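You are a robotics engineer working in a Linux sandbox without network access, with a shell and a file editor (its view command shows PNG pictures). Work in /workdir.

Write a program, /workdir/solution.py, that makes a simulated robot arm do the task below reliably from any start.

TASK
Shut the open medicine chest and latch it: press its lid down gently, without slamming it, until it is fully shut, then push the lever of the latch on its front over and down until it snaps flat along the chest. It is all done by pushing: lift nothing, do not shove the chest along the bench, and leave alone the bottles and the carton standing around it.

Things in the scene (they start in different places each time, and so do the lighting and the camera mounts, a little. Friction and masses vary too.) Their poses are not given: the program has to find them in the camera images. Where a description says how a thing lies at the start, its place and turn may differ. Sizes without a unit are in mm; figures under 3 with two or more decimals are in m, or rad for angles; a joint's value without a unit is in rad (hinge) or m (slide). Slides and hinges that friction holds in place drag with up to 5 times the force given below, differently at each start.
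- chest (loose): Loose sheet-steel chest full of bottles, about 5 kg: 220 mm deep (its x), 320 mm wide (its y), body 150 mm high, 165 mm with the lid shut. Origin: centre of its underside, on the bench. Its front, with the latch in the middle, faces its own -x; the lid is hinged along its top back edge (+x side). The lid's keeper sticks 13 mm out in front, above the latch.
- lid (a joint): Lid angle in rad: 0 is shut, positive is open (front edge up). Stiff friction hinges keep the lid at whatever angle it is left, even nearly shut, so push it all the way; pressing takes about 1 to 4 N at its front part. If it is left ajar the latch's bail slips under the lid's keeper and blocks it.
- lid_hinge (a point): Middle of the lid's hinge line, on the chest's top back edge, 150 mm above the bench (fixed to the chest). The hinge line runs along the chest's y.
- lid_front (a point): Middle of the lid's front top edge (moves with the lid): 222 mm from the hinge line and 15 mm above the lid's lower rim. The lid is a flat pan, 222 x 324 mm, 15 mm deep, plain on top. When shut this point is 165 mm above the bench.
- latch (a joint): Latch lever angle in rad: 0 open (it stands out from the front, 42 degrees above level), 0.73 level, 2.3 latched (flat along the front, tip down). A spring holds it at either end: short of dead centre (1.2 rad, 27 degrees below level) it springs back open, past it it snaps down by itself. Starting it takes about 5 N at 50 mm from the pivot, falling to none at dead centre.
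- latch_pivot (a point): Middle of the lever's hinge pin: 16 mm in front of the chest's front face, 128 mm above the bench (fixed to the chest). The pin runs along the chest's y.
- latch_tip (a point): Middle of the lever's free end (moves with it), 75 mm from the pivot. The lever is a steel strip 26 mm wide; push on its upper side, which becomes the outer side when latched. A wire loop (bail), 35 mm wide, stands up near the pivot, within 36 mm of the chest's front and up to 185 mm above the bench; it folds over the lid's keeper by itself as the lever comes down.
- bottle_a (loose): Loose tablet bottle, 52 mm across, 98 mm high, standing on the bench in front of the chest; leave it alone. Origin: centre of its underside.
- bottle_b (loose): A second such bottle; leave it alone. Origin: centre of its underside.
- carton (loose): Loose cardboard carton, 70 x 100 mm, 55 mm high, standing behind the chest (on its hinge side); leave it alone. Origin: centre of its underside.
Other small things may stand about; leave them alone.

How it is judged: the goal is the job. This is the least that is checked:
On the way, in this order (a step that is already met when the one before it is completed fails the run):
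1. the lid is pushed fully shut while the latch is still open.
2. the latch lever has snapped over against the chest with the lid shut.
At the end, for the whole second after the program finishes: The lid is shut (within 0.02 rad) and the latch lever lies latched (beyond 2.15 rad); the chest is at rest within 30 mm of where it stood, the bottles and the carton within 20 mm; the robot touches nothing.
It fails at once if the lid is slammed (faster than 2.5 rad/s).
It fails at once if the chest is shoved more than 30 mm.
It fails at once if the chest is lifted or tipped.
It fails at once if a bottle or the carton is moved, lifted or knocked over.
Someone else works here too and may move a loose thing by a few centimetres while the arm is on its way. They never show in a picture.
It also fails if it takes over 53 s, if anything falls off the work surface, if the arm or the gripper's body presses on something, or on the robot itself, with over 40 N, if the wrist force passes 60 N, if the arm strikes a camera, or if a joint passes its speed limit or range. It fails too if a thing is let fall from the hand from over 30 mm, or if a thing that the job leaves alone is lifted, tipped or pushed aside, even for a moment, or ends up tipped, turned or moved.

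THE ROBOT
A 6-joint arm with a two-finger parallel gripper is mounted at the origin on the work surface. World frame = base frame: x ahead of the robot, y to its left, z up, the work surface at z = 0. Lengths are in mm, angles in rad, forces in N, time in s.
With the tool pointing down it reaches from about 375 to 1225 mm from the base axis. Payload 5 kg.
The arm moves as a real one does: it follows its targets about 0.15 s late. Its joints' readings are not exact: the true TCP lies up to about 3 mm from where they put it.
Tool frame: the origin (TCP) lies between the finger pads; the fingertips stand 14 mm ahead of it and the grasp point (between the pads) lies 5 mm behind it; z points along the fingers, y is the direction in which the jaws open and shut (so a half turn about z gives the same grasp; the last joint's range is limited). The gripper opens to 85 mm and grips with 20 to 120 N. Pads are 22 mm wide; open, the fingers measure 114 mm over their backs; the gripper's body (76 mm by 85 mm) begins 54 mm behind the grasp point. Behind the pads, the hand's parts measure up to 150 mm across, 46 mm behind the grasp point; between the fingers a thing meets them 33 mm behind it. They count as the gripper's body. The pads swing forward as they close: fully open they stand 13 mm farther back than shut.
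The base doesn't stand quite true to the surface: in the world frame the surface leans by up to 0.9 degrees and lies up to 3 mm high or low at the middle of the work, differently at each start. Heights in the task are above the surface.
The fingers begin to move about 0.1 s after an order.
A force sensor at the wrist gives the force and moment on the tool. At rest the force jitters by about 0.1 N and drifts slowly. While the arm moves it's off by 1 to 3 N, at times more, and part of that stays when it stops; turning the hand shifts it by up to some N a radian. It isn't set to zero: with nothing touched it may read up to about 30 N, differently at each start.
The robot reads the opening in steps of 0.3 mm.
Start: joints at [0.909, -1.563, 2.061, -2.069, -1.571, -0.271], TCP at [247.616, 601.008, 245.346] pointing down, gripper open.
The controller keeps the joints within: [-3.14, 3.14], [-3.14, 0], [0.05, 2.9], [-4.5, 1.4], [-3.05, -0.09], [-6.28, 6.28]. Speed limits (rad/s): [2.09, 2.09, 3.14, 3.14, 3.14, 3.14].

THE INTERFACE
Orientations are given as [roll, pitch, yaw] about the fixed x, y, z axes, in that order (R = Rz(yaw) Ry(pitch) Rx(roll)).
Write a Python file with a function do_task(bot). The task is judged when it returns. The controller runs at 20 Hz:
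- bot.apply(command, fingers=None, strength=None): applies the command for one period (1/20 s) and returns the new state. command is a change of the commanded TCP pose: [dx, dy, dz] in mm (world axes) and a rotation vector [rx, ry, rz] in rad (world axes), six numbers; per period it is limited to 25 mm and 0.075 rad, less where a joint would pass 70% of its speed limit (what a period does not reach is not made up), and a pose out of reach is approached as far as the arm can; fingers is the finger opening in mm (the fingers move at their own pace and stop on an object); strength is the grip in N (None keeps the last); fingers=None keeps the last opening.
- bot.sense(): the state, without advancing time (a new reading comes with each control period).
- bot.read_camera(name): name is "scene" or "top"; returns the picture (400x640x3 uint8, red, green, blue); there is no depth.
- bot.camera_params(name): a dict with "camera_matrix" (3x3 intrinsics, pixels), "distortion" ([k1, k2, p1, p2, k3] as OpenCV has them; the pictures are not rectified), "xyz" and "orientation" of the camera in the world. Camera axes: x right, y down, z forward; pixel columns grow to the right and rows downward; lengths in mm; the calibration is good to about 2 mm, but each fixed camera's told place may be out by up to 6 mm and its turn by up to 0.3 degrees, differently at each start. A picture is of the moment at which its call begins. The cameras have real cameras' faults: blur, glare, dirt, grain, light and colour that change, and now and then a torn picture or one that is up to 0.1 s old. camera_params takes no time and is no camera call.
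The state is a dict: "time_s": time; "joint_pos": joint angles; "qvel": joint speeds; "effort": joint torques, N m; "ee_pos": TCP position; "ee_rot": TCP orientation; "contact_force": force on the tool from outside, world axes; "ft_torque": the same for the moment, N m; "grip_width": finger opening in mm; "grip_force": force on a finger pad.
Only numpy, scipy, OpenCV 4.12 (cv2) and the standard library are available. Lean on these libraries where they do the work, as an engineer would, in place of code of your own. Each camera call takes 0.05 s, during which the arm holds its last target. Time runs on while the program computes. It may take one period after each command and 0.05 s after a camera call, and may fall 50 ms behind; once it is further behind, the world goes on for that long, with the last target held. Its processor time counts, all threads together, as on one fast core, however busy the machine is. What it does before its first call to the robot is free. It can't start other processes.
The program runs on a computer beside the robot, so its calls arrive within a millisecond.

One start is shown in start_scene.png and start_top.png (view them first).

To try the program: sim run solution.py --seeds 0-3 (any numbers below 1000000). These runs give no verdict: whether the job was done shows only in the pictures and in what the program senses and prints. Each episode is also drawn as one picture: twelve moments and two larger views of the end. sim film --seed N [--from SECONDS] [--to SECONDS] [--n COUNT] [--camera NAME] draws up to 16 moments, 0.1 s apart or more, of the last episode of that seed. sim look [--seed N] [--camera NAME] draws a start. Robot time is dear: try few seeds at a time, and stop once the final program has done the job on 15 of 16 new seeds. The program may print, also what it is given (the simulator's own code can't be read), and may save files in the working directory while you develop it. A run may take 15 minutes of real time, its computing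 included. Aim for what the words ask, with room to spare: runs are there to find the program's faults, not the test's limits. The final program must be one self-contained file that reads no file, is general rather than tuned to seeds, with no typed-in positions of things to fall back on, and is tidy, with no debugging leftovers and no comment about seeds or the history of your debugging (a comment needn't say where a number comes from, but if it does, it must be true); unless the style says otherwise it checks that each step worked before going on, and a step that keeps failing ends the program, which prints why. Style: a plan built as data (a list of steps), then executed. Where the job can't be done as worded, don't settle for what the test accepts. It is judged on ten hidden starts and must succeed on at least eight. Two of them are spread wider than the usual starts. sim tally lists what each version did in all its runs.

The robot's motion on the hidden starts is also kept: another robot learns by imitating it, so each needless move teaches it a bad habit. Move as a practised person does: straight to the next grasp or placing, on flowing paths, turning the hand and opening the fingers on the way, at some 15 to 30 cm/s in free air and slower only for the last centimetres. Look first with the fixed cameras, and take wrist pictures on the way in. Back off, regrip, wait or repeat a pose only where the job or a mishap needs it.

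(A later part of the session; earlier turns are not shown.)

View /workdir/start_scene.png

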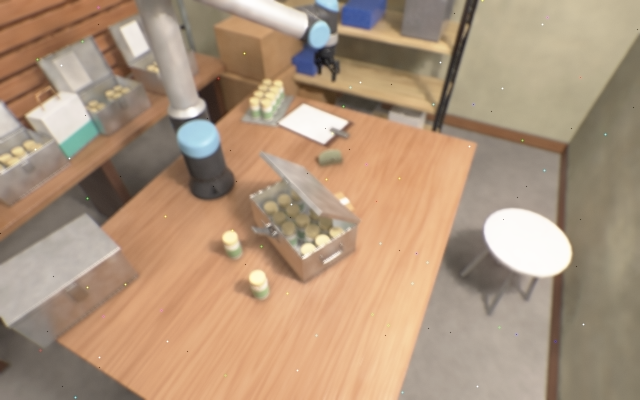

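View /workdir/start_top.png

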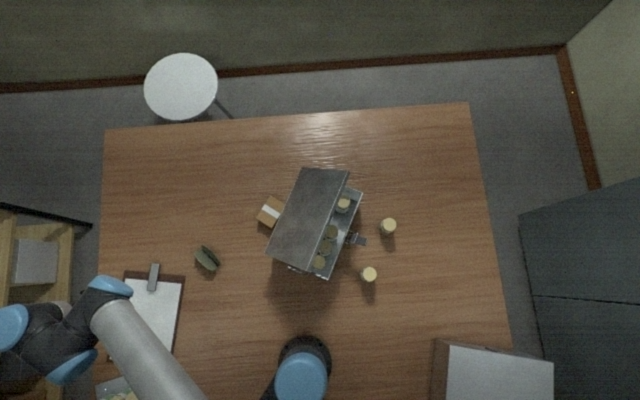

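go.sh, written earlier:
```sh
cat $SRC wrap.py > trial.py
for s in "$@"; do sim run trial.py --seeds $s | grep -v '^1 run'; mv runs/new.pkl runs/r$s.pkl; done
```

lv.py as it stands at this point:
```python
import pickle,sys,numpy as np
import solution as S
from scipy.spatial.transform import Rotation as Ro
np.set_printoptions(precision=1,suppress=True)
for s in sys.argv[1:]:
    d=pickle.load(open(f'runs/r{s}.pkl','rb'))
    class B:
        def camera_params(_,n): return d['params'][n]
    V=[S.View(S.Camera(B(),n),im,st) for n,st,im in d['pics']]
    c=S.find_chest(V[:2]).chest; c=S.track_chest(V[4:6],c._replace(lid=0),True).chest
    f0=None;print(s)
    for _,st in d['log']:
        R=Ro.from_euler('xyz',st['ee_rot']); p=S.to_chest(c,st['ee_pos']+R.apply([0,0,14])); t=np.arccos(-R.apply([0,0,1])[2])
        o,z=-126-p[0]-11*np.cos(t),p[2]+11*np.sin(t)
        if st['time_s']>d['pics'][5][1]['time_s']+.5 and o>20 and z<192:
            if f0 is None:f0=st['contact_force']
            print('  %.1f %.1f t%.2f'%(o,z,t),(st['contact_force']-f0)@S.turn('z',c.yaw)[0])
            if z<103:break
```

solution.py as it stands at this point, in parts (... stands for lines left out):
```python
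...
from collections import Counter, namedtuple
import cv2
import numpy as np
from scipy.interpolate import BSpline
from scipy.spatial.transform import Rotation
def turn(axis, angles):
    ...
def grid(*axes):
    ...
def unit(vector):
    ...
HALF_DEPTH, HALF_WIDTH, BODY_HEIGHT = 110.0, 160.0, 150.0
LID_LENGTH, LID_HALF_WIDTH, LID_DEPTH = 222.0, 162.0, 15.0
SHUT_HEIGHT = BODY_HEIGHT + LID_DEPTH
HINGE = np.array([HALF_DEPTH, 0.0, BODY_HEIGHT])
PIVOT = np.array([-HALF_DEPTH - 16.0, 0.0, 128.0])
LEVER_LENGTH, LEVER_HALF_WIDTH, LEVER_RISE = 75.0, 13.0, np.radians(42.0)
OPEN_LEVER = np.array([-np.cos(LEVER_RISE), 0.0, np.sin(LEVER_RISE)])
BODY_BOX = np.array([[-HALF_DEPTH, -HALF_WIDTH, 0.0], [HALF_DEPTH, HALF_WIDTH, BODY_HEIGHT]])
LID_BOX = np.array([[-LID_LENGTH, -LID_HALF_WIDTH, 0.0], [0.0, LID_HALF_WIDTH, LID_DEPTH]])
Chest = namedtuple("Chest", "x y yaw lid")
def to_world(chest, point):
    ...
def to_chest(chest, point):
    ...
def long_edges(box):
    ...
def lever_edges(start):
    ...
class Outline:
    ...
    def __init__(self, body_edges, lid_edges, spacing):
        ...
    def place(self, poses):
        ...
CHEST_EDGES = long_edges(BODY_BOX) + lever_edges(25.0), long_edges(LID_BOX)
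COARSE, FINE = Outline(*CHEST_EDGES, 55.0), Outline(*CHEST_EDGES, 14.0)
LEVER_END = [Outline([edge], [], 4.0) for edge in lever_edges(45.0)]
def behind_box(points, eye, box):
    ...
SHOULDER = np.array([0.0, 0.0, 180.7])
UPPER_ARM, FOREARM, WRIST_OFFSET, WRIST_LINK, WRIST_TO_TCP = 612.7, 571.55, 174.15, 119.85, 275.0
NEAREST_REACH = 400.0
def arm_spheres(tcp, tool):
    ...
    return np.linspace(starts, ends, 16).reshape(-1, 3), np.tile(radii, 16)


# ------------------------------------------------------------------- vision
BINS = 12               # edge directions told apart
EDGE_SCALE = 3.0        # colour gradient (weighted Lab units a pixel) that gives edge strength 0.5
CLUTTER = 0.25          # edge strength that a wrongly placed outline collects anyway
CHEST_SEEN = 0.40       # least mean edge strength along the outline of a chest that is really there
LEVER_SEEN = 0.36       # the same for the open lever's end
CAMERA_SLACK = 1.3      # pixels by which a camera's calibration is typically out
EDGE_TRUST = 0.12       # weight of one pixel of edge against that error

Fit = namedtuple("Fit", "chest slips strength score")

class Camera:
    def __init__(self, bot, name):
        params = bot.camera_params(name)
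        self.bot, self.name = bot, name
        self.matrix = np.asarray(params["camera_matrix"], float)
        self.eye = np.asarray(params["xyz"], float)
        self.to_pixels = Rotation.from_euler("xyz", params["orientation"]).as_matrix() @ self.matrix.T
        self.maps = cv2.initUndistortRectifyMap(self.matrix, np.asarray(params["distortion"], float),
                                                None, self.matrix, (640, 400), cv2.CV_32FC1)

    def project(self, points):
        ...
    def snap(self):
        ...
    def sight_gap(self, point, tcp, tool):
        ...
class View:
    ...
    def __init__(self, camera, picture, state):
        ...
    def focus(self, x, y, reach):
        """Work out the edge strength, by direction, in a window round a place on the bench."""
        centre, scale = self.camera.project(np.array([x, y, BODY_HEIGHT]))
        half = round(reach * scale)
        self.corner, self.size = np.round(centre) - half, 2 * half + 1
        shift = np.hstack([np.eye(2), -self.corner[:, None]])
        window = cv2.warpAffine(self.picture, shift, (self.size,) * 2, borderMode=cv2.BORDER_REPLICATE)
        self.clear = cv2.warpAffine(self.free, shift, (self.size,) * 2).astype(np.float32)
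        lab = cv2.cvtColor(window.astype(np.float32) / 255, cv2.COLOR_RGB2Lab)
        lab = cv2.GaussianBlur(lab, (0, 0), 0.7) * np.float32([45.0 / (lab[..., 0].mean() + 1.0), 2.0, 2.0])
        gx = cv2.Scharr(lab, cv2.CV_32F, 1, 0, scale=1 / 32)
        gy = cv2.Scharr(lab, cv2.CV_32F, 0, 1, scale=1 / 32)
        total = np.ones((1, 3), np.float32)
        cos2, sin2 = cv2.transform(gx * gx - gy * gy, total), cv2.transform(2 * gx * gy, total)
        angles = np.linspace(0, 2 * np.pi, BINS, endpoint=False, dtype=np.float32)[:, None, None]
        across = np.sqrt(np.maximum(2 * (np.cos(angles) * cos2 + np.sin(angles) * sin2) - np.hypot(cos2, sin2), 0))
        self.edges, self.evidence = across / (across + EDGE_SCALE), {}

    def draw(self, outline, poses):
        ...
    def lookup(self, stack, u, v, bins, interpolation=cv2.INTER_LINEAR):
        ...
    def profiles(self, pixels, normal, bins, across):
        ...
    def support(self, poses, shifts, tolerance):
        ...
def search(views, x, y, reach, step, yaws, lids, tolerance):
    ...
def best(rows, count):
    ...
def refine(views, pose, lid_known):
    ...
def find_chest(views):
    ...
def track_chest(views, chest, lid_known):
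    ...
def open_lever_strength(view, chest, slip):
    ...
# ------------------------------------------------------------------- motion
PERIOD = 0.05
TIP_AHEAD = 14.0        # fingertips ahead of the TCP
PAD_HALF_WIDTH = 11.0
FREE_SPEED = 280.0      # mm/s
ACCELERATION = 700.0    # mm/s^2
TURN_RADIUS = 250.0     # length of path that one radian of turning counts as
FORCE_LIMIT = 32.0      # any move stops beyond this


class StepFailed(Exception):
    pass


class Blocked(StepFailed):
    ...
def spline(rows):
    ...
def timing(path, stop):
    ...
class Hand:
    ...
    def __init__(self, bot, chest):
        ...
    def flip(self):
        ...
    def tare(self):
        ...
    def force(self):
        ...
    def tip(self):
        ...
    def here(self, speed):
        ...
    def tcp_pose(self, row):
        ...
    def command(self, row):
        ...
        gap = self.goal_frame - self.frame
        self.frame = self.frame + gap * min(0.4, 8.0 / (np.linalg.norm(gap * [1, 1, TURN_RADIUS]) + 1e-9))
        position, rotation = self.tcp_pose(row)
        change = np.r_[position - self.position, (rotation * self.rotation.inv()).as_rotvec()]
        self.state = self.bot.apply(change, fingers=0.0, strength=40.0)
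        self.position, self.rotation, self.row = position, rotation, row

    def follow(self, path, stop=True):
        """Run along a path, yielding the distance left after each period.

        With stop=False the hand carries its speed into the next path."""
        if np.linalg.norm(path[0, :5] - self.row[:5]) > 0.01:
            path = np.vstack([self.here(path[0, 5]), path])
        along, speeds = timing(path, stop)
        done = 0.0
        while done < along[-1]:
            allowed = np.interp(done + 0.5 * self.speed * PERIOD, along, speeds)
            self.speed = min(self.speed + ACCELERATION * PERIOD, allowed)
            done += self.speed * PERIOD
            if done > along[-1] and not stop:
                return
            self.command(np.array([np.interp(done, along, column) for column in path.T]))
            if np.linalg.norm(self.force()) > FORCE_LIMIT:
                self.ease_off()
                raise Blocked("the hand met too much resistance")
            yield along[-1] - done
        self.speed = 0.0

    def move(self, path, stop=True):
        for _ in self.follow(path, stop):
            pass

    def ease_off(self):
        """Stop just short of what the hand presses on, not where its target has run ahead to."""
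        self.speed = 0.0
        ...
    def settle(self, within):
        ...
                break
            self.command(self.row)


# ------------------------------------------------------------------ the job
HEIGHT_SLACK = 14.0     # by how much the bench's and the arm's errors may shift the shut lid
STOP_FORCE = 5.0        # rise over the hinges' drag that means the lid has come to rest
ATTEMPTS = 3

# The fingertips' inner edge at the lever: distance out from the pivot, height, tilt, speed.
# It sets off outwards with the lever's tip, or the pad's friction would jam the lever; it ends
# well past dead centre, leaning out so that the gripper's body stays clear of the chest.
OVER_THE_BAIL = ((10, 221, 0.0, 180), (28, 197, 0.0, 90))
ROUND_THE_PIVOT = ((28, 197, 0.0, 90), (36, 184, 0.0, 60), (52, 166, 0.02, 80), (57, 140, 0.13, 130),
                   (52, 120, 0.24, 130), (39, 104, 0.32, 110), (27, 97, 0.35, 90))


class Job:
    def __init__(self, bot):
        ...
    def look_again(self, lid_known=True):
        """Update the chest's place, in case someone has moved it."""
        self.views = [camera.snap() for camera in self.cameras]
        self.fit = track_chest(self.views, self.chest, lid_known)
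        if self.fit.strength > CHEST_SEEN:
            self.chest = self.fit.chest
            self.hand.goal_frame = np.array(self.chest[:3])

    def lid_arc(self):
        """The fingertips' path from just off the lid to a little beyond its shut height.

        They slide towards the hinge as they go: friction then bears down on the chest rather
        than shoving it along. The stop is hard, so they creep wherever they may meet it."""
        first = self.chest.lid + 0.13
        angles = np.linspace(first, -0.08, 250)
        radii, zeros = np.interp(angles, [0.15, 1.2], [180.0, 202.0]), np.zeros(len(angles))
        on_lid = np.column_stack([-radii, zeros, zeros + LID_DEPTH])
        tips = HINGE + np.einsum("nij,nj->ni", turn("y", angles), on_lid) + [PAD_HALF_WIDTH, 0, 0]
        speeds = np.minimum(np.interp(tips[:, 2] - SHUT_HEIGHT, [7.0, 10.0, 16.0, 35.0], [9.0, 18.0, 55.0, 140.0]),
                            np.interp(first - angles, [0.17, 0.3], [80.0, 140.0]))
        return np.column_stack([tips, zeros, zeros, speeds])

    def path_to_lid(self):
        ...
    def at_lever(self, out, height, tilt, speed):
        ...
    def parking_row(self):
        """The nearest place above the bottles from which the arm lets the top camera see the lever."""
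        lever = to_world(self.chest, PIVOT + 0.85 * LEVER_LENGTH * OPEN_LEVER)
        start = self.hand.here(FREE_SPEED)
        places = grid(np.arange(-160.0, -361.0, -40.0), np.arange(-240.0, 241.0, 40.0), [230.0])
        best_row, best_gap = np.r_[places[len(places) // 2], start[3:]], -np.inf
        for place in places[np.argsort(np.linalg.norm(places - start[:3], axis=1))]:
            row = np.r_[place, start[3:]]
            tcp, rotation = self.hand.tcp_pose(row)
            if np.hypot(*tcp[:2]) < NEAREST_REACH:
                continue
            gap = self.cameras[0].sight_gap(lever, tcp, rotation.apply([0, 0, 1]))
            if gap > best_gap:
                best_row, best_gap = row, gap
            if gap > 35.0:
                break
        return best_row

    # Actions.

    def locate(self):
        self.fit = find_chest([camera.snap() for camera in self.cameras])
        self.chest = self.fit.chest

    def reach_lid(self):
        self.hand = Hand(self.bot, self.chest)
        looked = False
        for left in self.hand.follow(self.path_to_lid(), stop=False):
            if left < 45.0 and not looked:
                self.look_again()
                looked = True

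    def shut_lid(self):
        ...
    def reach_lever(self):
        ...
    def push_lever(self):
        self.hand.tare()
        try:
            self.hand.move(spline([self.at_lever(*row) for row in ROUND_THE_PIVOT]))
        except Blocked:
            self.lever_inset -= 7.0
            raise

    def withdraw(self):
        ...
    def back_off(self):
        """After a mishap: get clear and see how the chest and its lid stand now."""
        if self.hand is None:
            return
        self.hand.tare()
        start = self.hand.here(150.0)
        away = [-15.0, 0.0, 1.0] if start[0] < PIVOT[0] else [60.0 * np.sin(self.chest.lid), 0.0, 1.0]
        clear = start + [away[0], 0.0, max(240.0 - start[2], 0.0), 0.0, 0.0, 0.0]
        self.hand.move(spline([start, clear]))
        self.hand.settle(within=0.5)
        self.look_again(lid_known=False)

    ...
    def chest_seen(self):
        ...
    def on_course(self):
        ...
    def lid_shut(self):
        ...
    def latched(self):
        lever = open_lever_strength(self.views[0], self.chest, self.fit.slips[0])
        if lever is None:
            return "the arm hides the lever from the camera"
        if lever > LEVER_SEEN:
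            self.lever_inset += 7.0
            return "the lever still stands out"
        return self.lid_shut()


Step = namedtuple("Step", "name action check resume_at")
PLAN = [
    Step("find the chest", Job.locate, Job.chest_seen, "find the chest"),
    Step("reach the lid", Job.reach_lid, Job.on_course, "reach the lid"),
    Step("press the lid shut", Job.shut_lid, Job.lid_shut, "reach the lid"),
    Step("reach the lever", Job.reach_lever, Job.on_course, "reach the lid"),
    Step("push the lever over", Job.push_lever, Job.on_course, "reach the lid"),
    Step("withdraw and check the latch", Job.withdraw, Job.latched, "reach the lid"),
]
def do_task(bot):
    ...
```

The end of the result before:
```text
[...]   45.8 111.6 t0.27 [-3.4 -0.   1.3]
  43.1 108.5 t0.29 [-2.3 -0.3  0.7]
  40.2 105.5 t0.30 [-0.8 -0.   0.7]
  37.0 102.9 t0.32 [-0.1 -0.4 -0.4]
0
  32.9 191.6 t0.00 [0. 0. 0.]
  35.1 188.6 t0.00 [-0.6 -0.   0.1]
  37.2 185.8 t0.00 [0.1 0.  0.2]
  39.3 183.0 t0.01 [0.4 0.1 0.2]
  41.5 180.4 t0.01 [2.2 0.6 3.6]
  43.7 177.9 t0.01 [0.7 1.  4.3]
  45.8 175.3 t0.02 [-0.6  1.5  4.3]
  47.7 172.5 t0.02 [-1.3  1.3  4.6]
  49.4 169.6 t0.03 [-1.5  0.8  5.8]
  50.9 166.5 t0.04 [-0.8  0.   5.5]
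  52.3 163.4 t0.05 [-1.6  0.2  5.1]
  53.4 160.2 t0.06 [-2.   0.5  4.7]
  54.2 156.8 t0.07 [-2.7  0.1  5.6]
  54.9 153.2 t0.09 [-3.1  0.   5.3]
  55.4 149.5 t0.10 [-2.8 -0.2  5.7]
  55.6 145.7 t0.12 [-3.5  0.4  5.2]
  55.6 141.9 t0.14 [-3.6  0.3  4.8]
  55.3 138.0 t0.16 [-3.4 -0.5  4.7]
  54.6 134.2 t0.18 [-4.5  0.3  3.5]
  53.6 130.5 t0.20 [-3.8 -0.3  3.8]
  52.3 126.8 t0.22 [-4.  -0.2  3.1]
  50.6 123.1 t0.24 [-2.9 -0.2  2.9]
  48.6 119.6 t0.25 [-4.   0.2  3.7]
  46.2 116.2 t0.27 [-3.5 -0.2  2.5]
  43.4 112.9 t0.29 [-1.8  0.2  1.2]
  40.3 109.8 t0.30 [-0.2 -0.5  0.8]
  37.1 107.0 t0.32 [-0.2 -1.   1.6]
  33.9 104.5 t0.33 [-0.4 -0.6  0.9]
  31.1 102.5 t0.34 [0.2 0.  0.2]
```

```bash
cd /workdir; python3 - <<'E'
s=open('solution.py').read()
a=s.index("OVER_THE_BAIL = "); b=s.index("\n\nclass Job")
s=s[:a]+'''OVER_THE_BAIL = ((10, 222, 0.0, 180), (26, 197, 0.0, 90))
ROUND_THE_PIVOT = ((26, 197, 0.0, 90), (33, 185, 0.0, 65), (50, 168, 0.0, 80), (58, 152, 0.04, 110),
                   (59, 135, 0.14, 140), (52, 118, 0.25, 140), (39, 104, 0.32, 120), (27, 97, 0.35, 100))
'''+s[b:]
open('solution.py','w').write(s)
E
for v in 11 -11 -26; do cat > p$v.py <<E
_i=Job.__init__
def _i2(s,b): _i(s,b); s.lever_inset=$v
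Job.__init__=_i2
E
done
cat > pn.py <<'E'
_fc2=find_chest
def find_chest(v):
    f=_fc2(v); c=f.chest
    return f._replace(chest=c._replace(x=c.x-40*np.cos(c.yaw)+20*np.sin(c.yaw),y=c.y-40*np.sin(c.yaw)-20*np.cos(c.yaw),yaw=c.yaw+.1))
E
SRC="solution.py dbg.py p11.py" bash go.sh 5;SRC="solution.py dbg.py p-11.py" bash go.sh 3; SRC="solution.py dbg.py p-26.py" bash go.sh 6; SRC="solution.py dbg.py pn.py" bash go.sh 2; python3 rv.py 5 3 6 2
```

View /workdir/pics/rv.png

```text
seed 5: ran (11.77 s, 0.62 s of it while the program computed)
  peaks (forces smoothed over 0.04 s; joint_speed as a share of its limit): {'wrist_N': 16.54, 'joint_speed': 0.27}
  printed:
      found [549.27 -53.35   1.01   0.77] 0.51 [-0.32 -0.06 -0.1   0.28] lever 0.5050721
      look t=3.57 d=(0.0 -1.2 0.001) lid 0.77 str 0.48 score 246 h 0.0 lever 0.46673504
      look t=6.77 d=(0.4 2.7 -0.001) lid -0.00 str 0.63 score 389 h 0.2 lever 0.48193702
      look t=10.47 d=(-0.2 -0.8 0.001) lid -0.00 str 0.64 score 528 h 0.2 lever 0.093281694
    The chest is shut and latched
seed 5 drawn, picture: /workdir/pics/film_33_5.png
seed 3: ran (12.46 s, 0.61 s of it while the program computed)
  peaks (forces smoothed over 0.04 s; joint_speed as a share of its limit): {'wrist_N': 24.98, 'joint_speed': 0.3}
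  printed:
      found [576.86 -76.08   5.64   0.7 ] 0.57 [ 0.05 -0.19 -0.05 -0.36] lever 0.5458172
      look t=4.06 d=(-0.2 0.9 0.001) lid 0.70 str 0.57 score 248 h 0.0 lever 0.48356852
      look t=7.41 d=(1.7 -0.6 -0.005) lid 0.00 str 0.60 score 365 h -1.1 lever None
      look t=11.16 d=(0.1 -0.1 -0.000) lid 0.00 str 0.60 score 518 h -1.1 lever 0.058522224
    The chest is shut and latched
seed 3 drawn, picture: /workdir/pics/film_34_3.png
seed 6: ran (25.71 s, 0.81 s of it while the program computed)
  peaks (forces smoothed over 0.04 s; joint_speed as a share of its limit): {'wrist_N': 22.6, 'joint_speed': 0.43}
  printed:
      found [485.08 -82.73   0.93   0.6 ] 0.54 [ 0.42  0.33  0.42 -0.42] lever 0.5700092
      look t=3.59 d=(0.3 -0.0 0.000) lid 0.60 str 0.52 score 308 h 0.0 lever 0.5229401
      look t=6.09 d=(0.5 0.6 0.002) lid 0.00 str 0.58 score 303 h 4.4 lever 0.5465463
      look t=9.89 d=(-1.3 0.3 -0.000) lid 0.00 str 0.66 score 465 h 4.4 lever 0.57762796
    'withdraw and check the latch' failed: the lever still stands out
      look t=10.64 d=(-0.5 0.2 -0.001) lid 0.01 str 0.66 score 468 h 4.4 lever 0.5816949
      look t=11.94 d=(1.2 -0.5 -0.001) lid 0.01 str 0.61 score 323 h 4.4 lever 0.5349922
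      look t=13.39 d=(0.5 -0.1 0.003) lid 0.00 str 0.59 score 306 h 4.4 lever 0.5752004
      look t=17.14 d=(-1.4 0.5 -0.000) lid 0.00 str 0.66 score 461 h 4.4 lever 0.5675853
    'withdraw and check the latch' failed: the lever still stands out
      look t=17.91 d=(-0.6 0.3 -0.001) lid 0.01 str 0.66 score 466 h 4.4 lever 0.5892177
      look t=19.21 d=(0.8 -0.5 -0.000) lid 0.01 str 0.61 score 324 h 4.4 lever 0.5233743
      look t=20.66 d=(1.2 -0.3 0.000) lid 0.00 str 0.59 score 305 h 4.4 lever 0.5500092
      look t=24.41 d=(-0.8 0.2 0.001) lid 0.00 str 0.62 score 422 h 4.4 lever 0.08304354
    The chest is shut and latched
seed 6 drawn, picture: /workdir/pics/film_35_6.png
seed 2: ran (13.08 s, 0.58 s of it while the program computed)
  peaks (forces smoothed over 0.04 s; joint_speed as a share of its limit): {'wrist_N': 23.01, 'joint_speed': 0.27}
  printed:
      found [ 612.49 -138.41    5.29    1.06] 0.58 [-0.18 -0.97 -0.72 -0.02] lever 0.58877563
      look t=4.38 d=(37.1 -22.8 -0.102) lid 1.06 str 0.58 score 278 h 0.0 lever 0.512446
      look t=8.03 d=(1.8 3.0 0.005) lid 0.00 str 0.56 score 284 h 0.7 lever None
      look t=11.78 d=(0.2 -0.5 0.005) lid 0.00 str 0.57 score 451 h 0.7 lever 0.08892265
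    The chest is shut and latched
seed 2 drawn, picture: /workdir/pics/film_36_2.png
```

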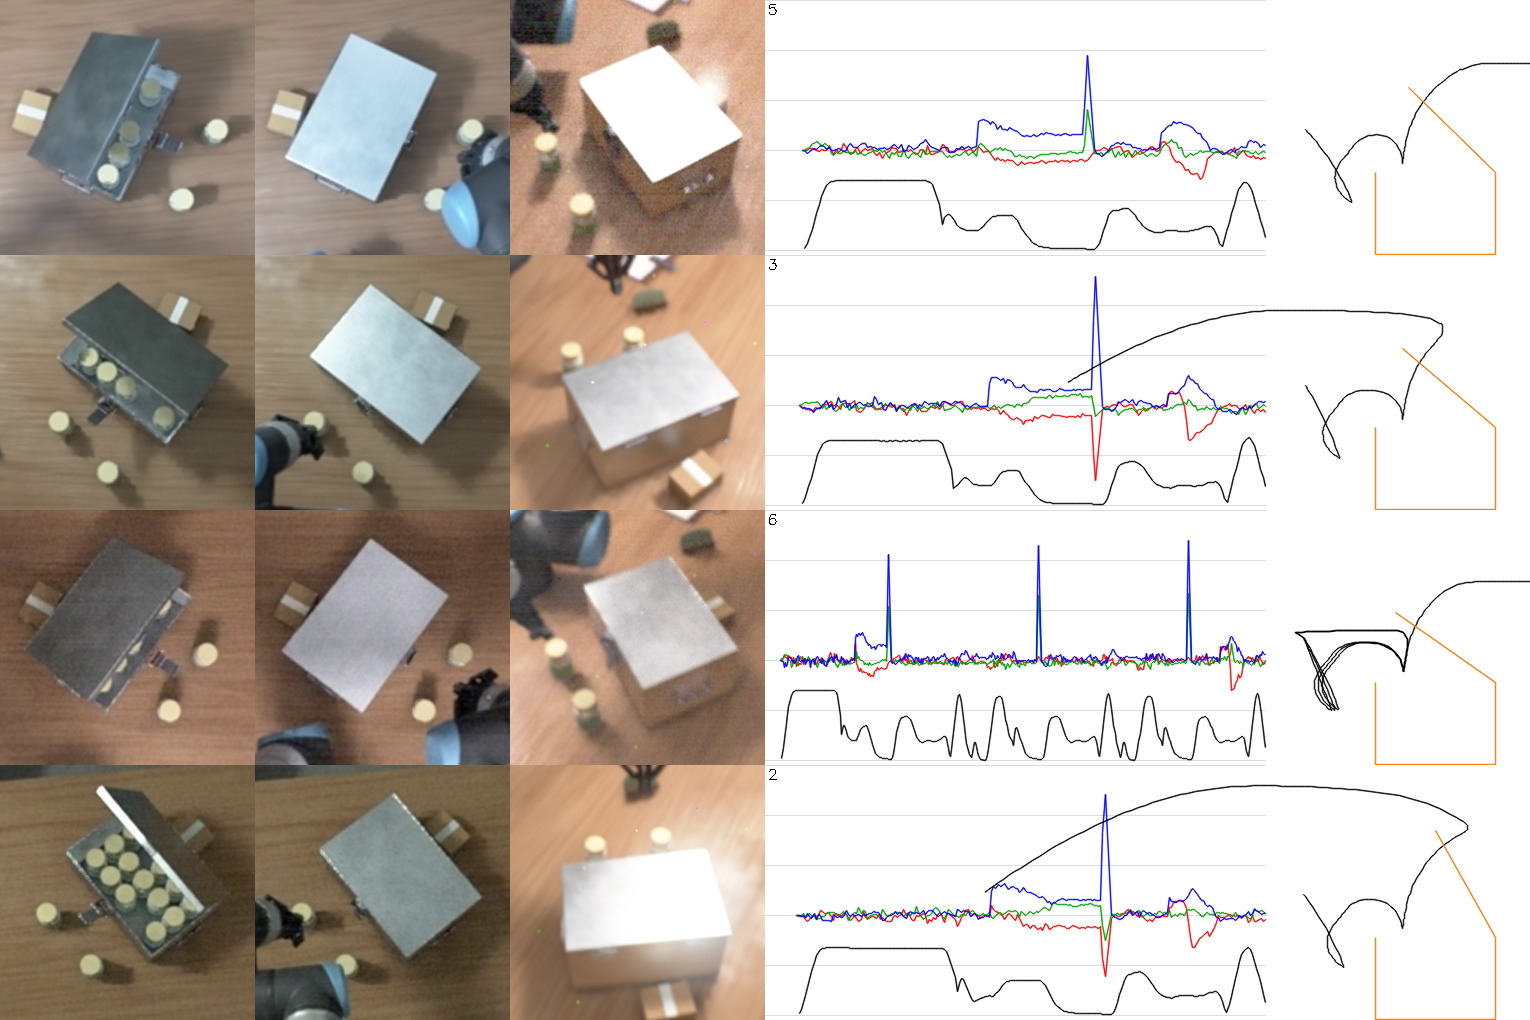

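```bash
cd /workdir; python3 - <<'E'
s=open('solution.py').read()
def rep(a,b):
    global s
    assert s.count(a)==1,a
    s=s.replace(a,b)
rep("CHEST_SEEN = 0.40","CHEST_SEEN = 0.35")
rep("def follow(self, path, stop=True):","def follow(self, path, stop=True, force_limit=FORCE_LIMIT):")
rep("""            if np.linalg.norm(self.force()) > FORCE_LIMIT:
                self.ease_off()
                raise Blocked("the hand met too much resistance")
            yield along[-1] - done
""","""            yield along[-1] - done
            if np.linalg.norm(self.force()) > force_limit:
                self.ease_off()
                raise Blocked("the hand met too much resistance")
""")
rep("""    def move(self, path, stop=True):
        for _ in self.follow(path, stop):""","""    def move(self, path, **options):
        for _ in self.follow(path, **options):""")
rep("# any move stops beyond this","# a move stops beyond this")
rep("[7.0, 10.0, 16.0, 35.0]","[8.0, 11.0, 17.0, 35.0]")
a=s.index("        self.hand.tare()\n        start = self.hand.here(150.0)"); b=s.index("        self.hand.settle(within=0.5)")
s=s[:a]+'''        start = self.hand.here(150.0)
        if start[0] < PIVOT[0]:
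            away = max(PARKING_HEIGHT - start[2], 0.0) * np.array([-0.2, 0.0, 1.0])
        else:
            away = np.array([0.0, 0.0, 60.0])
        self.hand.move(spline([start, np.r_[start[:3] + away, start[3:]]]), force_limit=np.inf)
'''+s[b:]
rep("40.0), [230.0])","40.0), [PARKING_HEIGHT])")
rep("ATTEMPTS = 3\n","PARKING_HEIGHT = 230.0  # well above the bottles and the latch\nLEVER_STEP = 7.0        # correction after a push that missed the lever or was blocked\nATTEMPTS = 3\n")
rep("lever_inset -= 7.0","lever_inset -= LEVER_STEP"); rep("lever_inset += 7.0","lever_inset += LEVER_STEP")
rep("""            self.chest = self.fit.chest
            self.hand.goal_frame""","""            moved = np.hypot(self.fit.chest.x - self.chest.x, self.fit.chest.y - self.chest.y)
            if moved > 8.0:
                print(f"The chest has moved by {moved:.0f} mm; following it")
            self.chest = self.fit.chest
            self.hand.goal_frame""")
rep("It sets off outwards with the lever's tip, or the pad's friction would jam the lever; it ends\n# well past dead centre, leaning out so that the gripper's body stays clear of the chest.",
    "It sets off outwards a little faster than the lever's tip, so that the pad's friction helps; it\n# ends well past dead centre, leaning out so that the gripper's body stays clear of the chest.")
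open('solution.py','w').write(s)
E
awk 'length>120' solution.py; sim run solution.py --seeds 100-107
```

```text
seed 100: ran (11.9 s, 0.6 s of it while the program computed)
  peaks (forces smoothed over 0.04 s; joint_speed as a share of its limit): {'wrist_N': 24.01, 'joint_speed': 0.23}
  printed:
    The chest is shut and latched
seed 101: ran (12.36 s, 0.61 s of it while the program computed)
  peaks (forces smoothed over 0.04 s; joint_speed as a share of its limit): {'wrist_N': 18.64, 'joint_speed': 0.29}
  printed:
    The chest is shut and latched
seed 102: ran (11.84 s, 0.59 s of it while the program computed)
  peaks (forces smoothed over 0.04 s; joint_speed as a share of its limit): {'wrist_N': 25.79, 'joint_speed': 0.34}
  printed:
    The chest is shut and latched
seed 103: ran (12.35 s, 0.6 s of it while the program computed)
  peaks (forces smoothed over 0.04 s; joint_speed as a share of its limit): {'wrist_N': 16.25, 'joint_speed': 0.32}
  printed:
    The chest is shut and latched
seed 104: ran (11.88 s, 0.58 s of it while the program computed)
  peaks (forces smoothed over 0.04 s; joint_speed as a share of its limit): {'wrist_N': 18.13, 'joint_speed': 0.35}
  printed:
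    The chest is shut and latched
seed 105: ran (11.67 s, 0.57 s of it while the program computed)
  peaks (forces smoothed over 0.04 s; joint_speed as a share of its limit): {'wrist_N': 16.92, 'joint_speed': 0.26}
  printed:
    The chest has moved by 9 mm; following it
    The chest is shut and latched
seed 106: ran (12.62 s, 0.57 s of it while the program computed)
  peaks (forces smoothed over 0.04 s; joint_speed as a share of its limit): {'wrist_N': 15.83, 'joint_speed': 0.33}
  printed:
    The chest is shut and latched
seed 107: ran (11.94 s, 0.54 s of it while the program computed)
  peaks (forces smoothed over 0.04 s; joint_speed as a share of its limit): {'wrist_N': 17.89, 'joint_speed': 0.25}
  printed:
    The chest is shut and latched
seed 100 drawn, picture: /workdir/pics/film_44_100.png
seed 101 drawn, picture: /workdir/pics/film_44_101.png
seed 102 drawn, picture: /workdir/pics/film_44_102.png
seed 103 drawn, picture: /workdir/pics/film_44_103.png
seed 104 drawn, picture: /workdir/pics/film_44_104.png
seed 105 drawn, picture: /workdir/pics/film_44_105.png
seed 106 drawn, picture: /workdir/pics/film_44_106.png
seed 107 drawn, picture: /workdir/pics/film_44_107.png
8 run
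```

View /workdir/pics/film_44_105.png

```bash
cd /workdir; cat > mo.py <<'E'
import cv2,sys,numpy as np
T=[]
for f in sys.argv[1:]:
    im=cv2.imread(f); a=cv2.resize(im[40:190,70:250],(360,300),interpolation=cv2.INTER_CUBIC)
    b=im[675+80:675+380,600+140:600+500]; c=im[675+60:675+360,130:460]
    T.append(np.hstack([a,b,c])); cv2.putText(T[-1],f[-7:-4],(4,20),0,.7,(0,255,255),2)
cv2.imwrite('pics/mo.png',np.vstack([np.hstack(T[i:i+2]) for i in range(0,len(T),2)]))
E
python3 mo.py pics/film_44_10?.png
```

View /workdir/pics/mo.png

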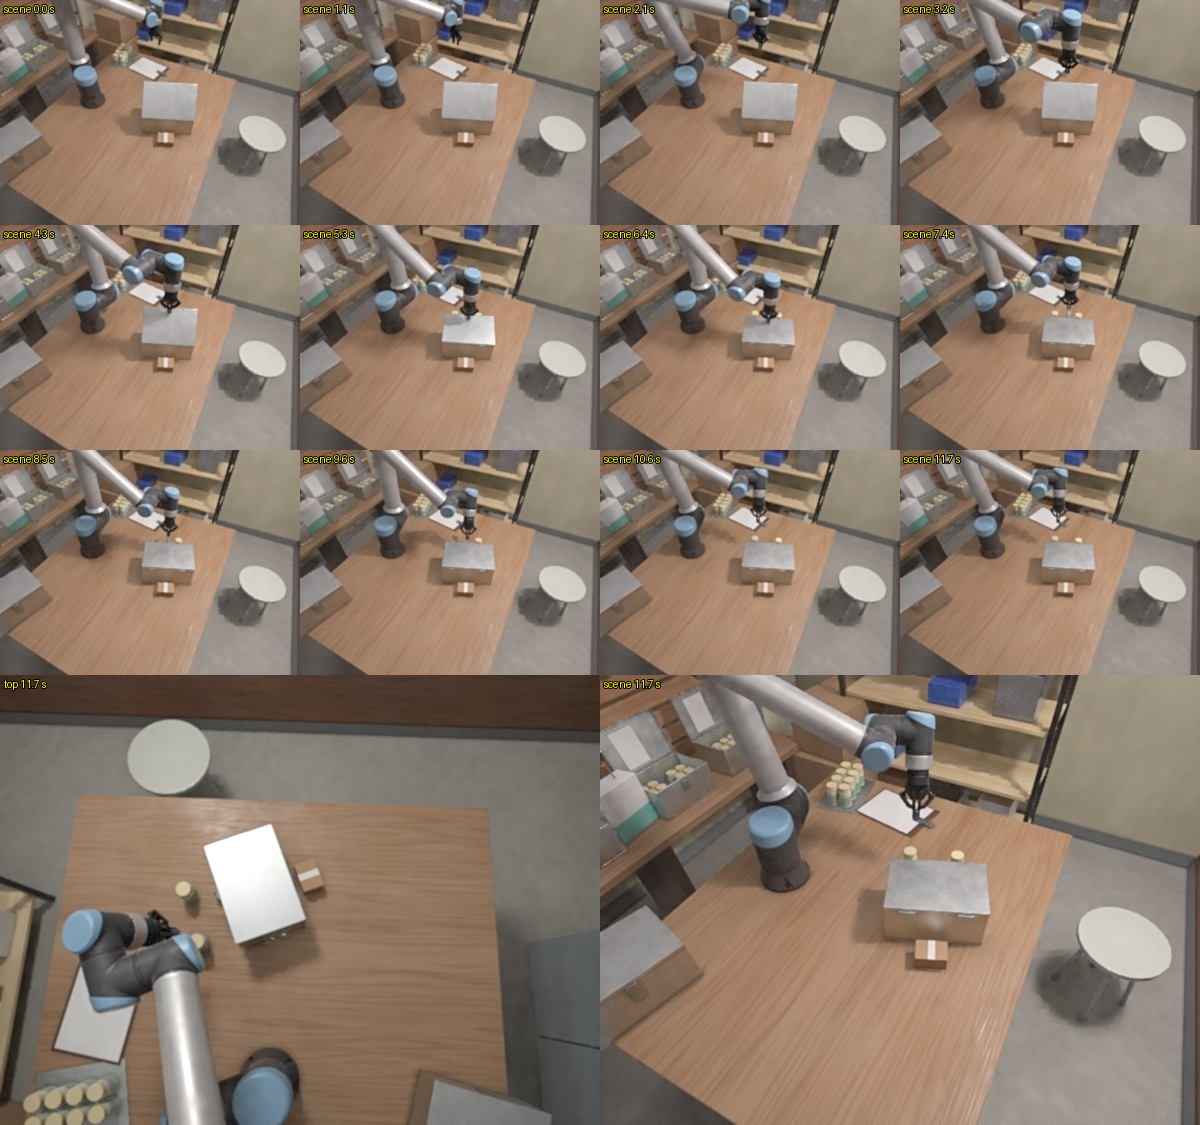

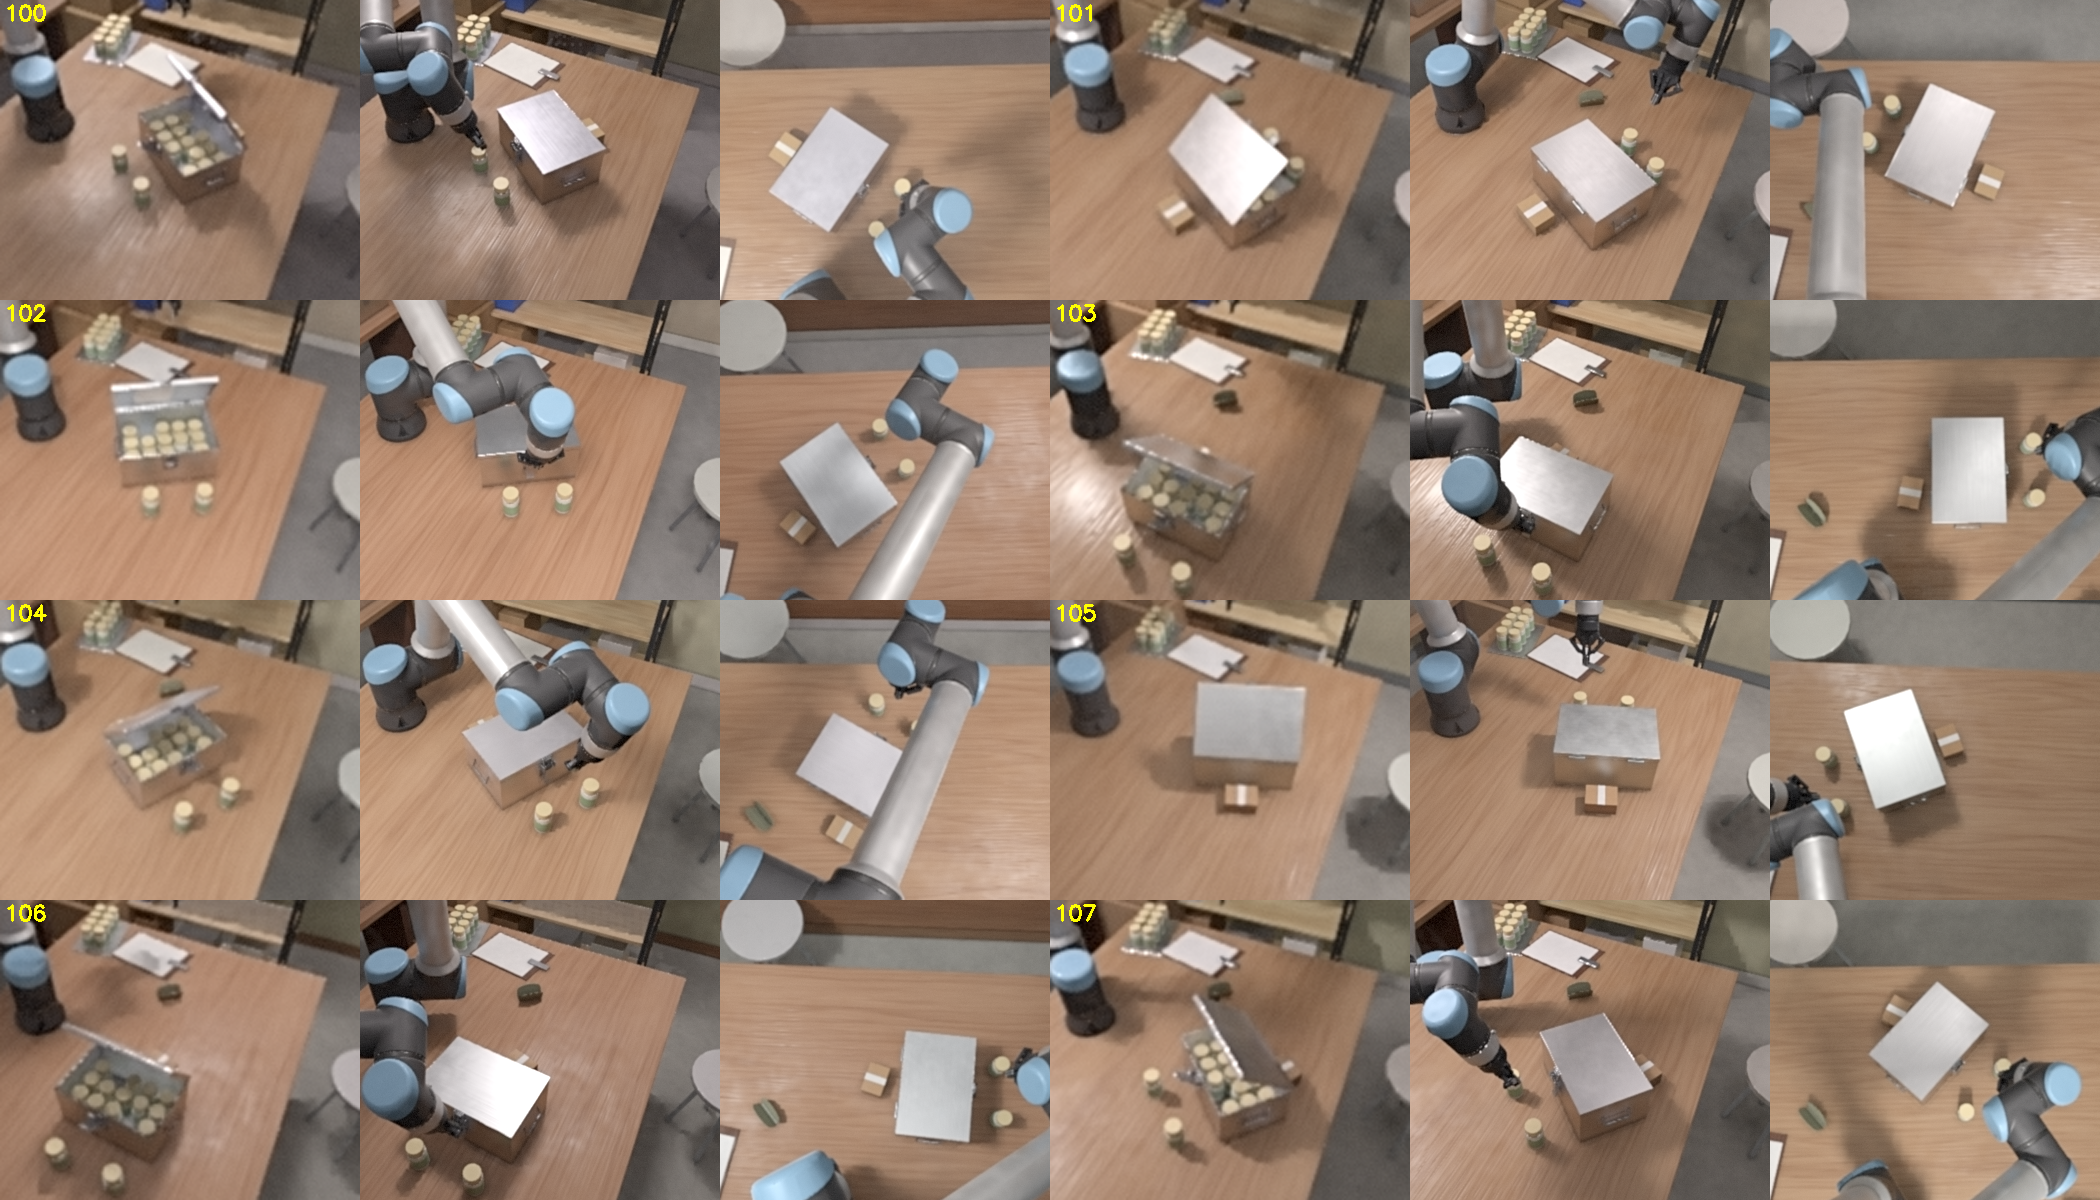

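```bash
cd /workdir; SRC="solution.py dbg.py" bash go.sh 105; cat > t3.py <<'E'
import pickle,sys,numpy as np,cv2
import solution as S
np.set_printoptions(precision=2,suppress=True)
d=pickle.load(open(f'runs/r{sys.argv[1]}.pkl','rb'))
class B:
    def camera_params(_,n): return d['params'][n]
V=[S.View(S.Camera(B(),n),im,st) for n,st,im in d['pics']]
f=S.find_chest(V[:2]); T=[]
for k in range(4):
    vs=V[2*k:2*k+2]
    if k: f=S.track_chest(vs,f.chest._replace(lid=0) if k>1 else f.chest,True)
    print(np.array(f.chest),f.slips.ravel(),f.strength,f.score); R=[]
    for v,sl in zip(vs,f.slips):
        im=v.picture[...,::-1].copy(); im[v.free==0]//=2; z=3
        _,px,_,_,L=v.draw(S.FINE,np.array([f.chest])); px=px[0]+v.corner+sl
        c=v.camera.project(np.array([*f.chest[:2],170]))[0].round()-75
        im=cv2.warpAffine(im,np.array([[z,0,-c[0]*z],[0,z,-c[1]*z]],float),(450,450),flags=cv2.INTER_CUBIC)
        for p in px[L[0]>0]: cv2.circle(im,tuple(int(x) for x in ((p-c)*z).round()),1,(0,0,255),-1)
        R.append(im)
    T.append(np.vstack(R))
cv2.imwrite('pics/z.png',np.hstack(T))
E
python3 t3.py 105
```

View /workdir/pics/z.png

```text
seed 105: ran (11.65 s, 0.55 s of it while the program computed)
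  peaks (forces smoothed over 0.04 s; joint_speed as a share of its limit): {'wrist_N': 17.25, 'joint_speed': 0.26}
  printed:
      found [596.57  71.6    5.08   0.78] 0.52 [-0.46 -1.39 -1.46 -0.31] lever 0.54681045
      look t=3.55 d=(-5.4 -2.3 -0.007) lid 0.78 str 0.60 score 189 h 0.0 lever None
      look t=6.55 d=(0.0 -1.5 0.010) lid 0.00 str 0.52 score 196 h 3.7 lever None
    The chest has moved by 11 mm; following it
      look t=10.35 d=(7.2 8.9 0.004) lid 0.00 str 0.57 score 364 h 3.7 lever 0.17832117
    The chest is shut and latched
seed 105 drawn, picture: /workdir/pics/film_45_105.png
[596.57  71.6    5.08   0.78] [-0.46 -1.39 -1.46 -0.31] 0.5195713834229715 323.6379255423876
[591.17  69.31   5.07   0.78] [-0.23  0.09 -0.06 -0.31] 0.6037563145653901 189.24422711741576
[591.19  67.79   5.08   0.  ] [ 0.06 -0.02 -0.01 -0.61] 0.5165460114675362 196.46125751922943
[598.38  76.7    5.09  -0.  ] [ 0.58 -2.3  -1.75 -1.21] 0.5717495769217488 364.08625963108886
```

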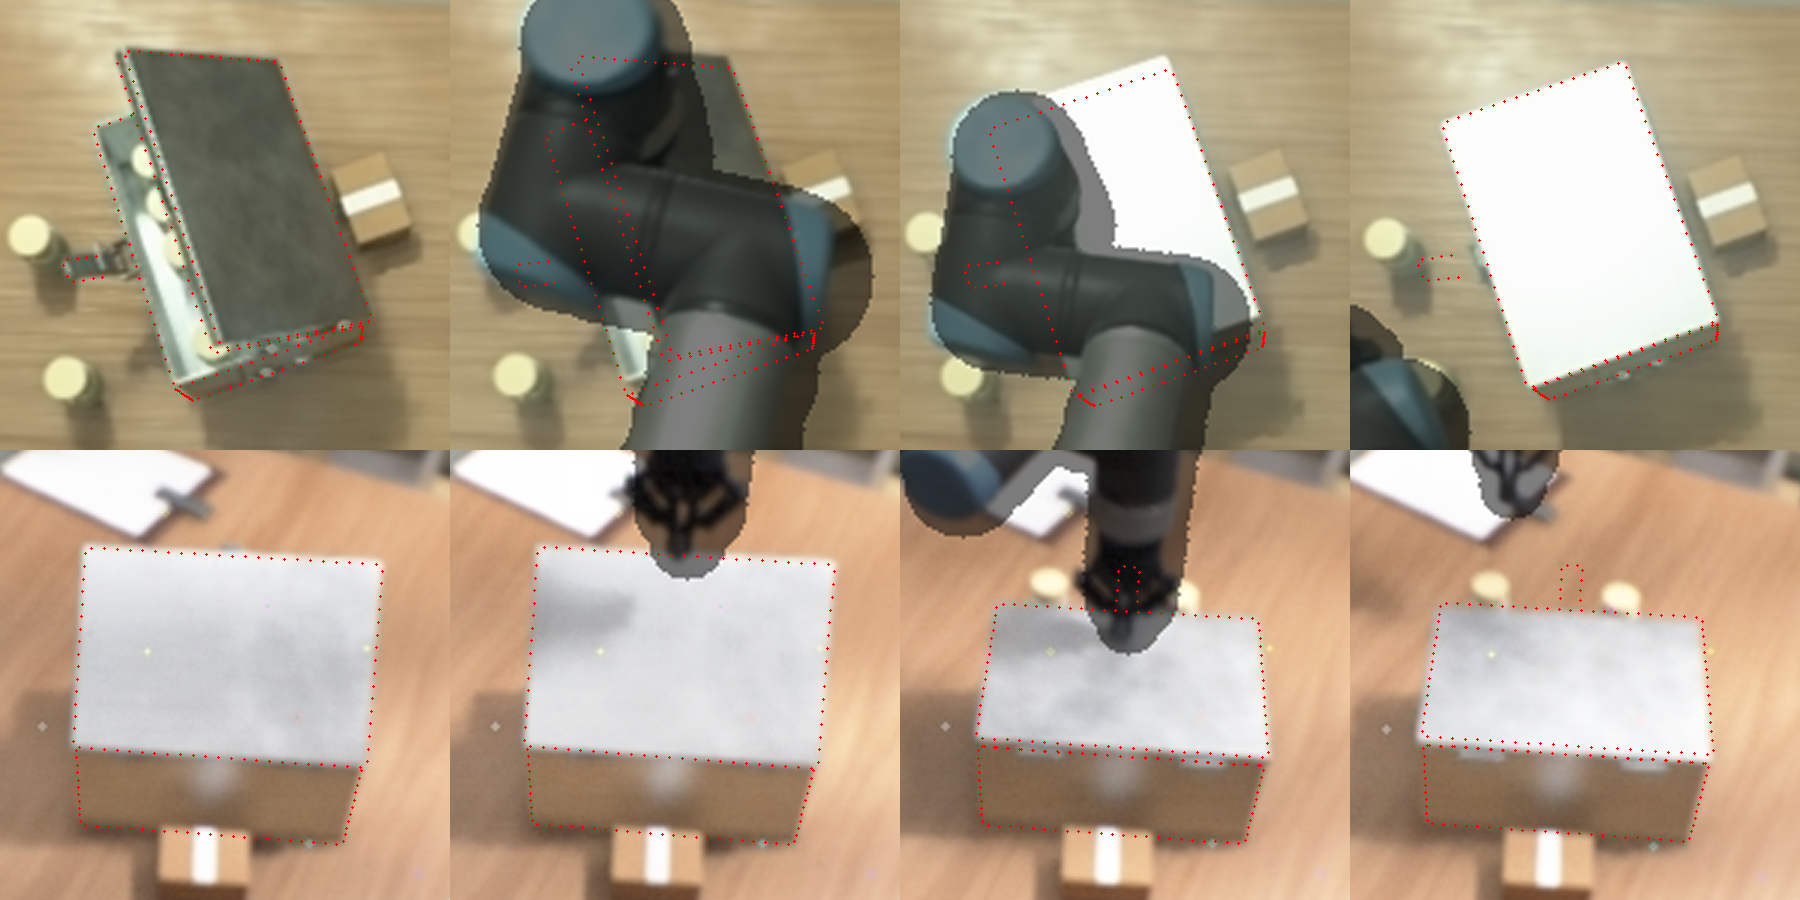

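```bash
cd /workdir; cp solution.py old.py; python3 - <<'E'
s=open('solution.py').read()
def rep(a,b):
    global s
    assert s.count(a)==1,a
    s=s.replace(a,b)
rep("""(640, 400), cv2.CV_32FC1)
""","""(640, 400), cv2.CV_32FC1)
        self.slip = np.zeros(2)     # pixels by which things show off their calibrated places
""")
rep("""        self.corner, self.size = np.round(centre) - half, 2 * half + 1
        shift = np.hstack([np.eye(2), -self.corner[:, None]])
""","""        corner = np.round(centre) - half
        self.corner, self.size = corner - self.camera.slip, 2 * half + 1
        shift = np.hstack([np.eye(2), -corner[:, None]])
""")
rep("""    def locate(self):
        self.fit = find_chest([camera.snap() for camera in self.cameras])
        self.chest = self.fit.chest
""","""    def locate(self):
        \"\"\"Find the chest, and keep the cameras' disagreement for when the arm blocks one of them.\"\"\"
        self.fit = find_chest([camera.snap() for camera in self.cameras])
        self.chest = self.fit.chest
        if self.fit.strength >= CHEST_SEEN:
            for camera, slip in zip(self.cameras, self.fit.slips):
                camera.slip = slip
""")
rep("if self.fit.strength > CHEST_SEEN:","if self.fit.strength >= CHEST_SEEN:")
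rep("if moved > 8.0:","if moved > 10.0:")
open('solution.py','w').write(s)
E
cat > t4.py <<'E'
import pickle,numpy as np,solution as S
np.set_printoptions(precision=1,suppress=True,linewidth=200)
rng=np.random.default_rng(0)
for s in (0,1,2,3,4,5,6,7,17,105):
    d=pickle.load(open(f'runs/r{s}.pkl','rb'))
    class B:
        def camera_params(_,n): return d['params'][n]
    C={n:S.Camera(B(),n) for n in('top','scene')}
    V=[S.View(C[n],im,st) for n,st,im in d['pics']]
    f=S.find_chest(V[:2]); c=f.chest; C['top'].slip,C['scene'].slip=f.slips; o=[];w=[]
    lev=lambda g:S.to_chest(c,S.to_world(g,[-170,0,0]))[:2]-[-170,0]
    for k in (1,2,3):
        c2=c._replace(lid=0) if k>1 else c; g=S.track_chest(V[2*k:2*k+2],c2,True); o.append(lev(g.chest))
        if k==3: L=S.open_lever_strength(V[6],g.chest,g.slips[0])
        e=0
        for _ in range(8):
            a=rng.uniform(0,6.28); r=rng.uniform(15,55)
            h=S.track_chest(V[2*k:2*k+2],c2._replace(x=c.x+r*np.cos(a),y=c.y+r*np.sin(a),yaw=c.yaw+rng.uniform(-.2,.2)),True); e=max(e,np.linalg.norm(lev(h.chest)))
        w.append(e)
    print(s,*o,'worst after shift',np.array(w),round(float(L),2))
E
python3 t4.py
```

```text
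0 [-0.5  1.3] [-1.   0.3] [-1.6  1. ] worst after shift [3.2 1.4 1.9] 0.1
1 [-0.5 -0.7] [0.9 3.6] [0.9 2.5] worst after shift [2.2 4.1 3.1] 0.08
2 [-1.2 -0.4] [-2.4  1.5] [-0.9 -0.7] worst after shift [2.1 3.2 2.9] 0.09
3 [-0.3  0.2] [0.5 1.7] [1.  1.7] worst after shift [0.4 4.2 3.5] 0.06
4 [ 0.1 -0.6] [ 0.6 -0.2] [1.5 0.6] worst after shift [0.7 3.5 2.6] 0.05
5 [-1.4 -1.2] [1.3 0.6] [0.4 0.1] worst after shift [2.2 1.4 0.5] 0.09
6 [-0.2 -0.8] [0.9 2.5] [0.6 1.2] worst after shift [0.9 3.1 2.9] 0.58
7 [0.1 0.2] [-0.8 -0.7] [-0.6 -0.8] worst after shift [0.4 1.9 1.9] 0.2
17 [-0.5  0.2] [ 0.8 -1.1] [ 0.8 -1. ] worst after shift [1.4 3.1 1.8] 0.1
105 [0.4 1.2] [-2.9  2. ] [-1.7  1.4] worst after shift [2.1 3.9 3.7] 0.18
```

```bash
cd /workdir; cat > t5.py <<'E'
import numpy as np,pickle,solution as S
from scipy.spatial.transform import Rotation as Ro
d=pickle.load(open('data/s0.pkl','rb')); rng=np.random.default_rng(1)
class B:
    def __init__(s): s.p=d['state']['ee_pos'].copy(); s.r=Ro.from_euler('xyz',d['state']['ee_rot']); s.L=[]
    def camera_params(s,n): return d[n+'_p']
    def sense(s):
        z=s.p[2]+s.r.apply([0,0,14])[2]
        return dict(ee_pos=s.p.copy(),ee_rot=s.r.as_euler('xyz'),contact_force=np.array([0,0,15.*(z<166 and s.press)]))
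    def apply(s,c,**k):
        s.p=s.p+c[:3]; s.r=Ro.from_rotvec(c[3:])*s.r; s.L.append((c,s.p,s.r.apply([0,0,1]))); return s.sense()
S.Job.look_again=lambda *a,**k:None
R=[]
while len(R)<200:
    c=S.Chest(rng.uniform(380,780),rng.uniform(-380,380),rng.uniform(0,6.28),rng.uniform(.45,1.25))
    if np.hypot(*S.to_world(c,[-185,0,0])[:2])<390 or np.hypot(c.x,c.y)<420: continue
    b=B(); b.press=False; j=S.Job(b); j.chest=c; j.reach_lid(); n=len(b.L); b.press=True; j.shut_lid(); b.press=False; j.reach_lever(); j.push_lever(); m=len(b.L); j.withdraw()
    C=np.array([l[0] for l in b.L]);P=np.array([l[1] for l in b.L]);Z=np.array([l[2] for l in b.L]); W=P-275*Z
    tip=np.array([S.to_chest(c,p) for p in P[:n]+14*Z[:n]]); ol=(tip-S.HINGE)@S.turn('y',c.lid)[0]
    pan=np.arctan2(W[:,1],W[:,0])-np.arcsin(174/np.hypot(W[:,0],W[:,1]))
    R.append([np.linalg.norm(C[:,:3],axis=1).max(),np.linalg.norm(C[:,3:],axis=1).max(),np.hypot(*P[:,:2].T).min(),np.hypot(*W[:,:2].T).min(),abs(np.diff(pan)).max()*20,
      np.linalg.norm(ol-np.clip(ol,*S.LID_BOX),axis=1).min(),P[:,2].max(),j.cameras[0].sight_gap(S.to_world(c,S.PIVOT+64*S.OPEN_LEVER),P[-1],Z[-1]),np.linalg.norm(P[-1]-P[m]),len(P)/20])
np.set_printoptions(precision=3,suppress=True,linewidth=200)
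print('step rot r_tcp r_wrist panspeed lidclear zmax sightgap withdraw time');print(np.percentile(R,[0,5,50,95,100],axis=0))
E
python3 t5.py
```

```text
step rot r_tcp r_wrist panspeed lidclear zmax sightgap withdraw time
[[ 13.996   0.023 339.276 311.878   0.31   29.694 329.19   34.933 144.54    8.15 ]
 [ 13.998   0.023 381.206 365.776   0.345  31.248 334.311  35.279 144.65    8.447]
 [ 13.999   0.023 492.551 486.191   0.538  35.846 373.66   42.945 159.368   9.7  ]
 [ 14.      0.03  623.794 616.828   0.759  39.439 453.38   55.391 205.902  11.102]
 [ 14.      0.04  650.12  647.165   0.886  40.219 492.799  66.566 220.796  11.75 ]]
```

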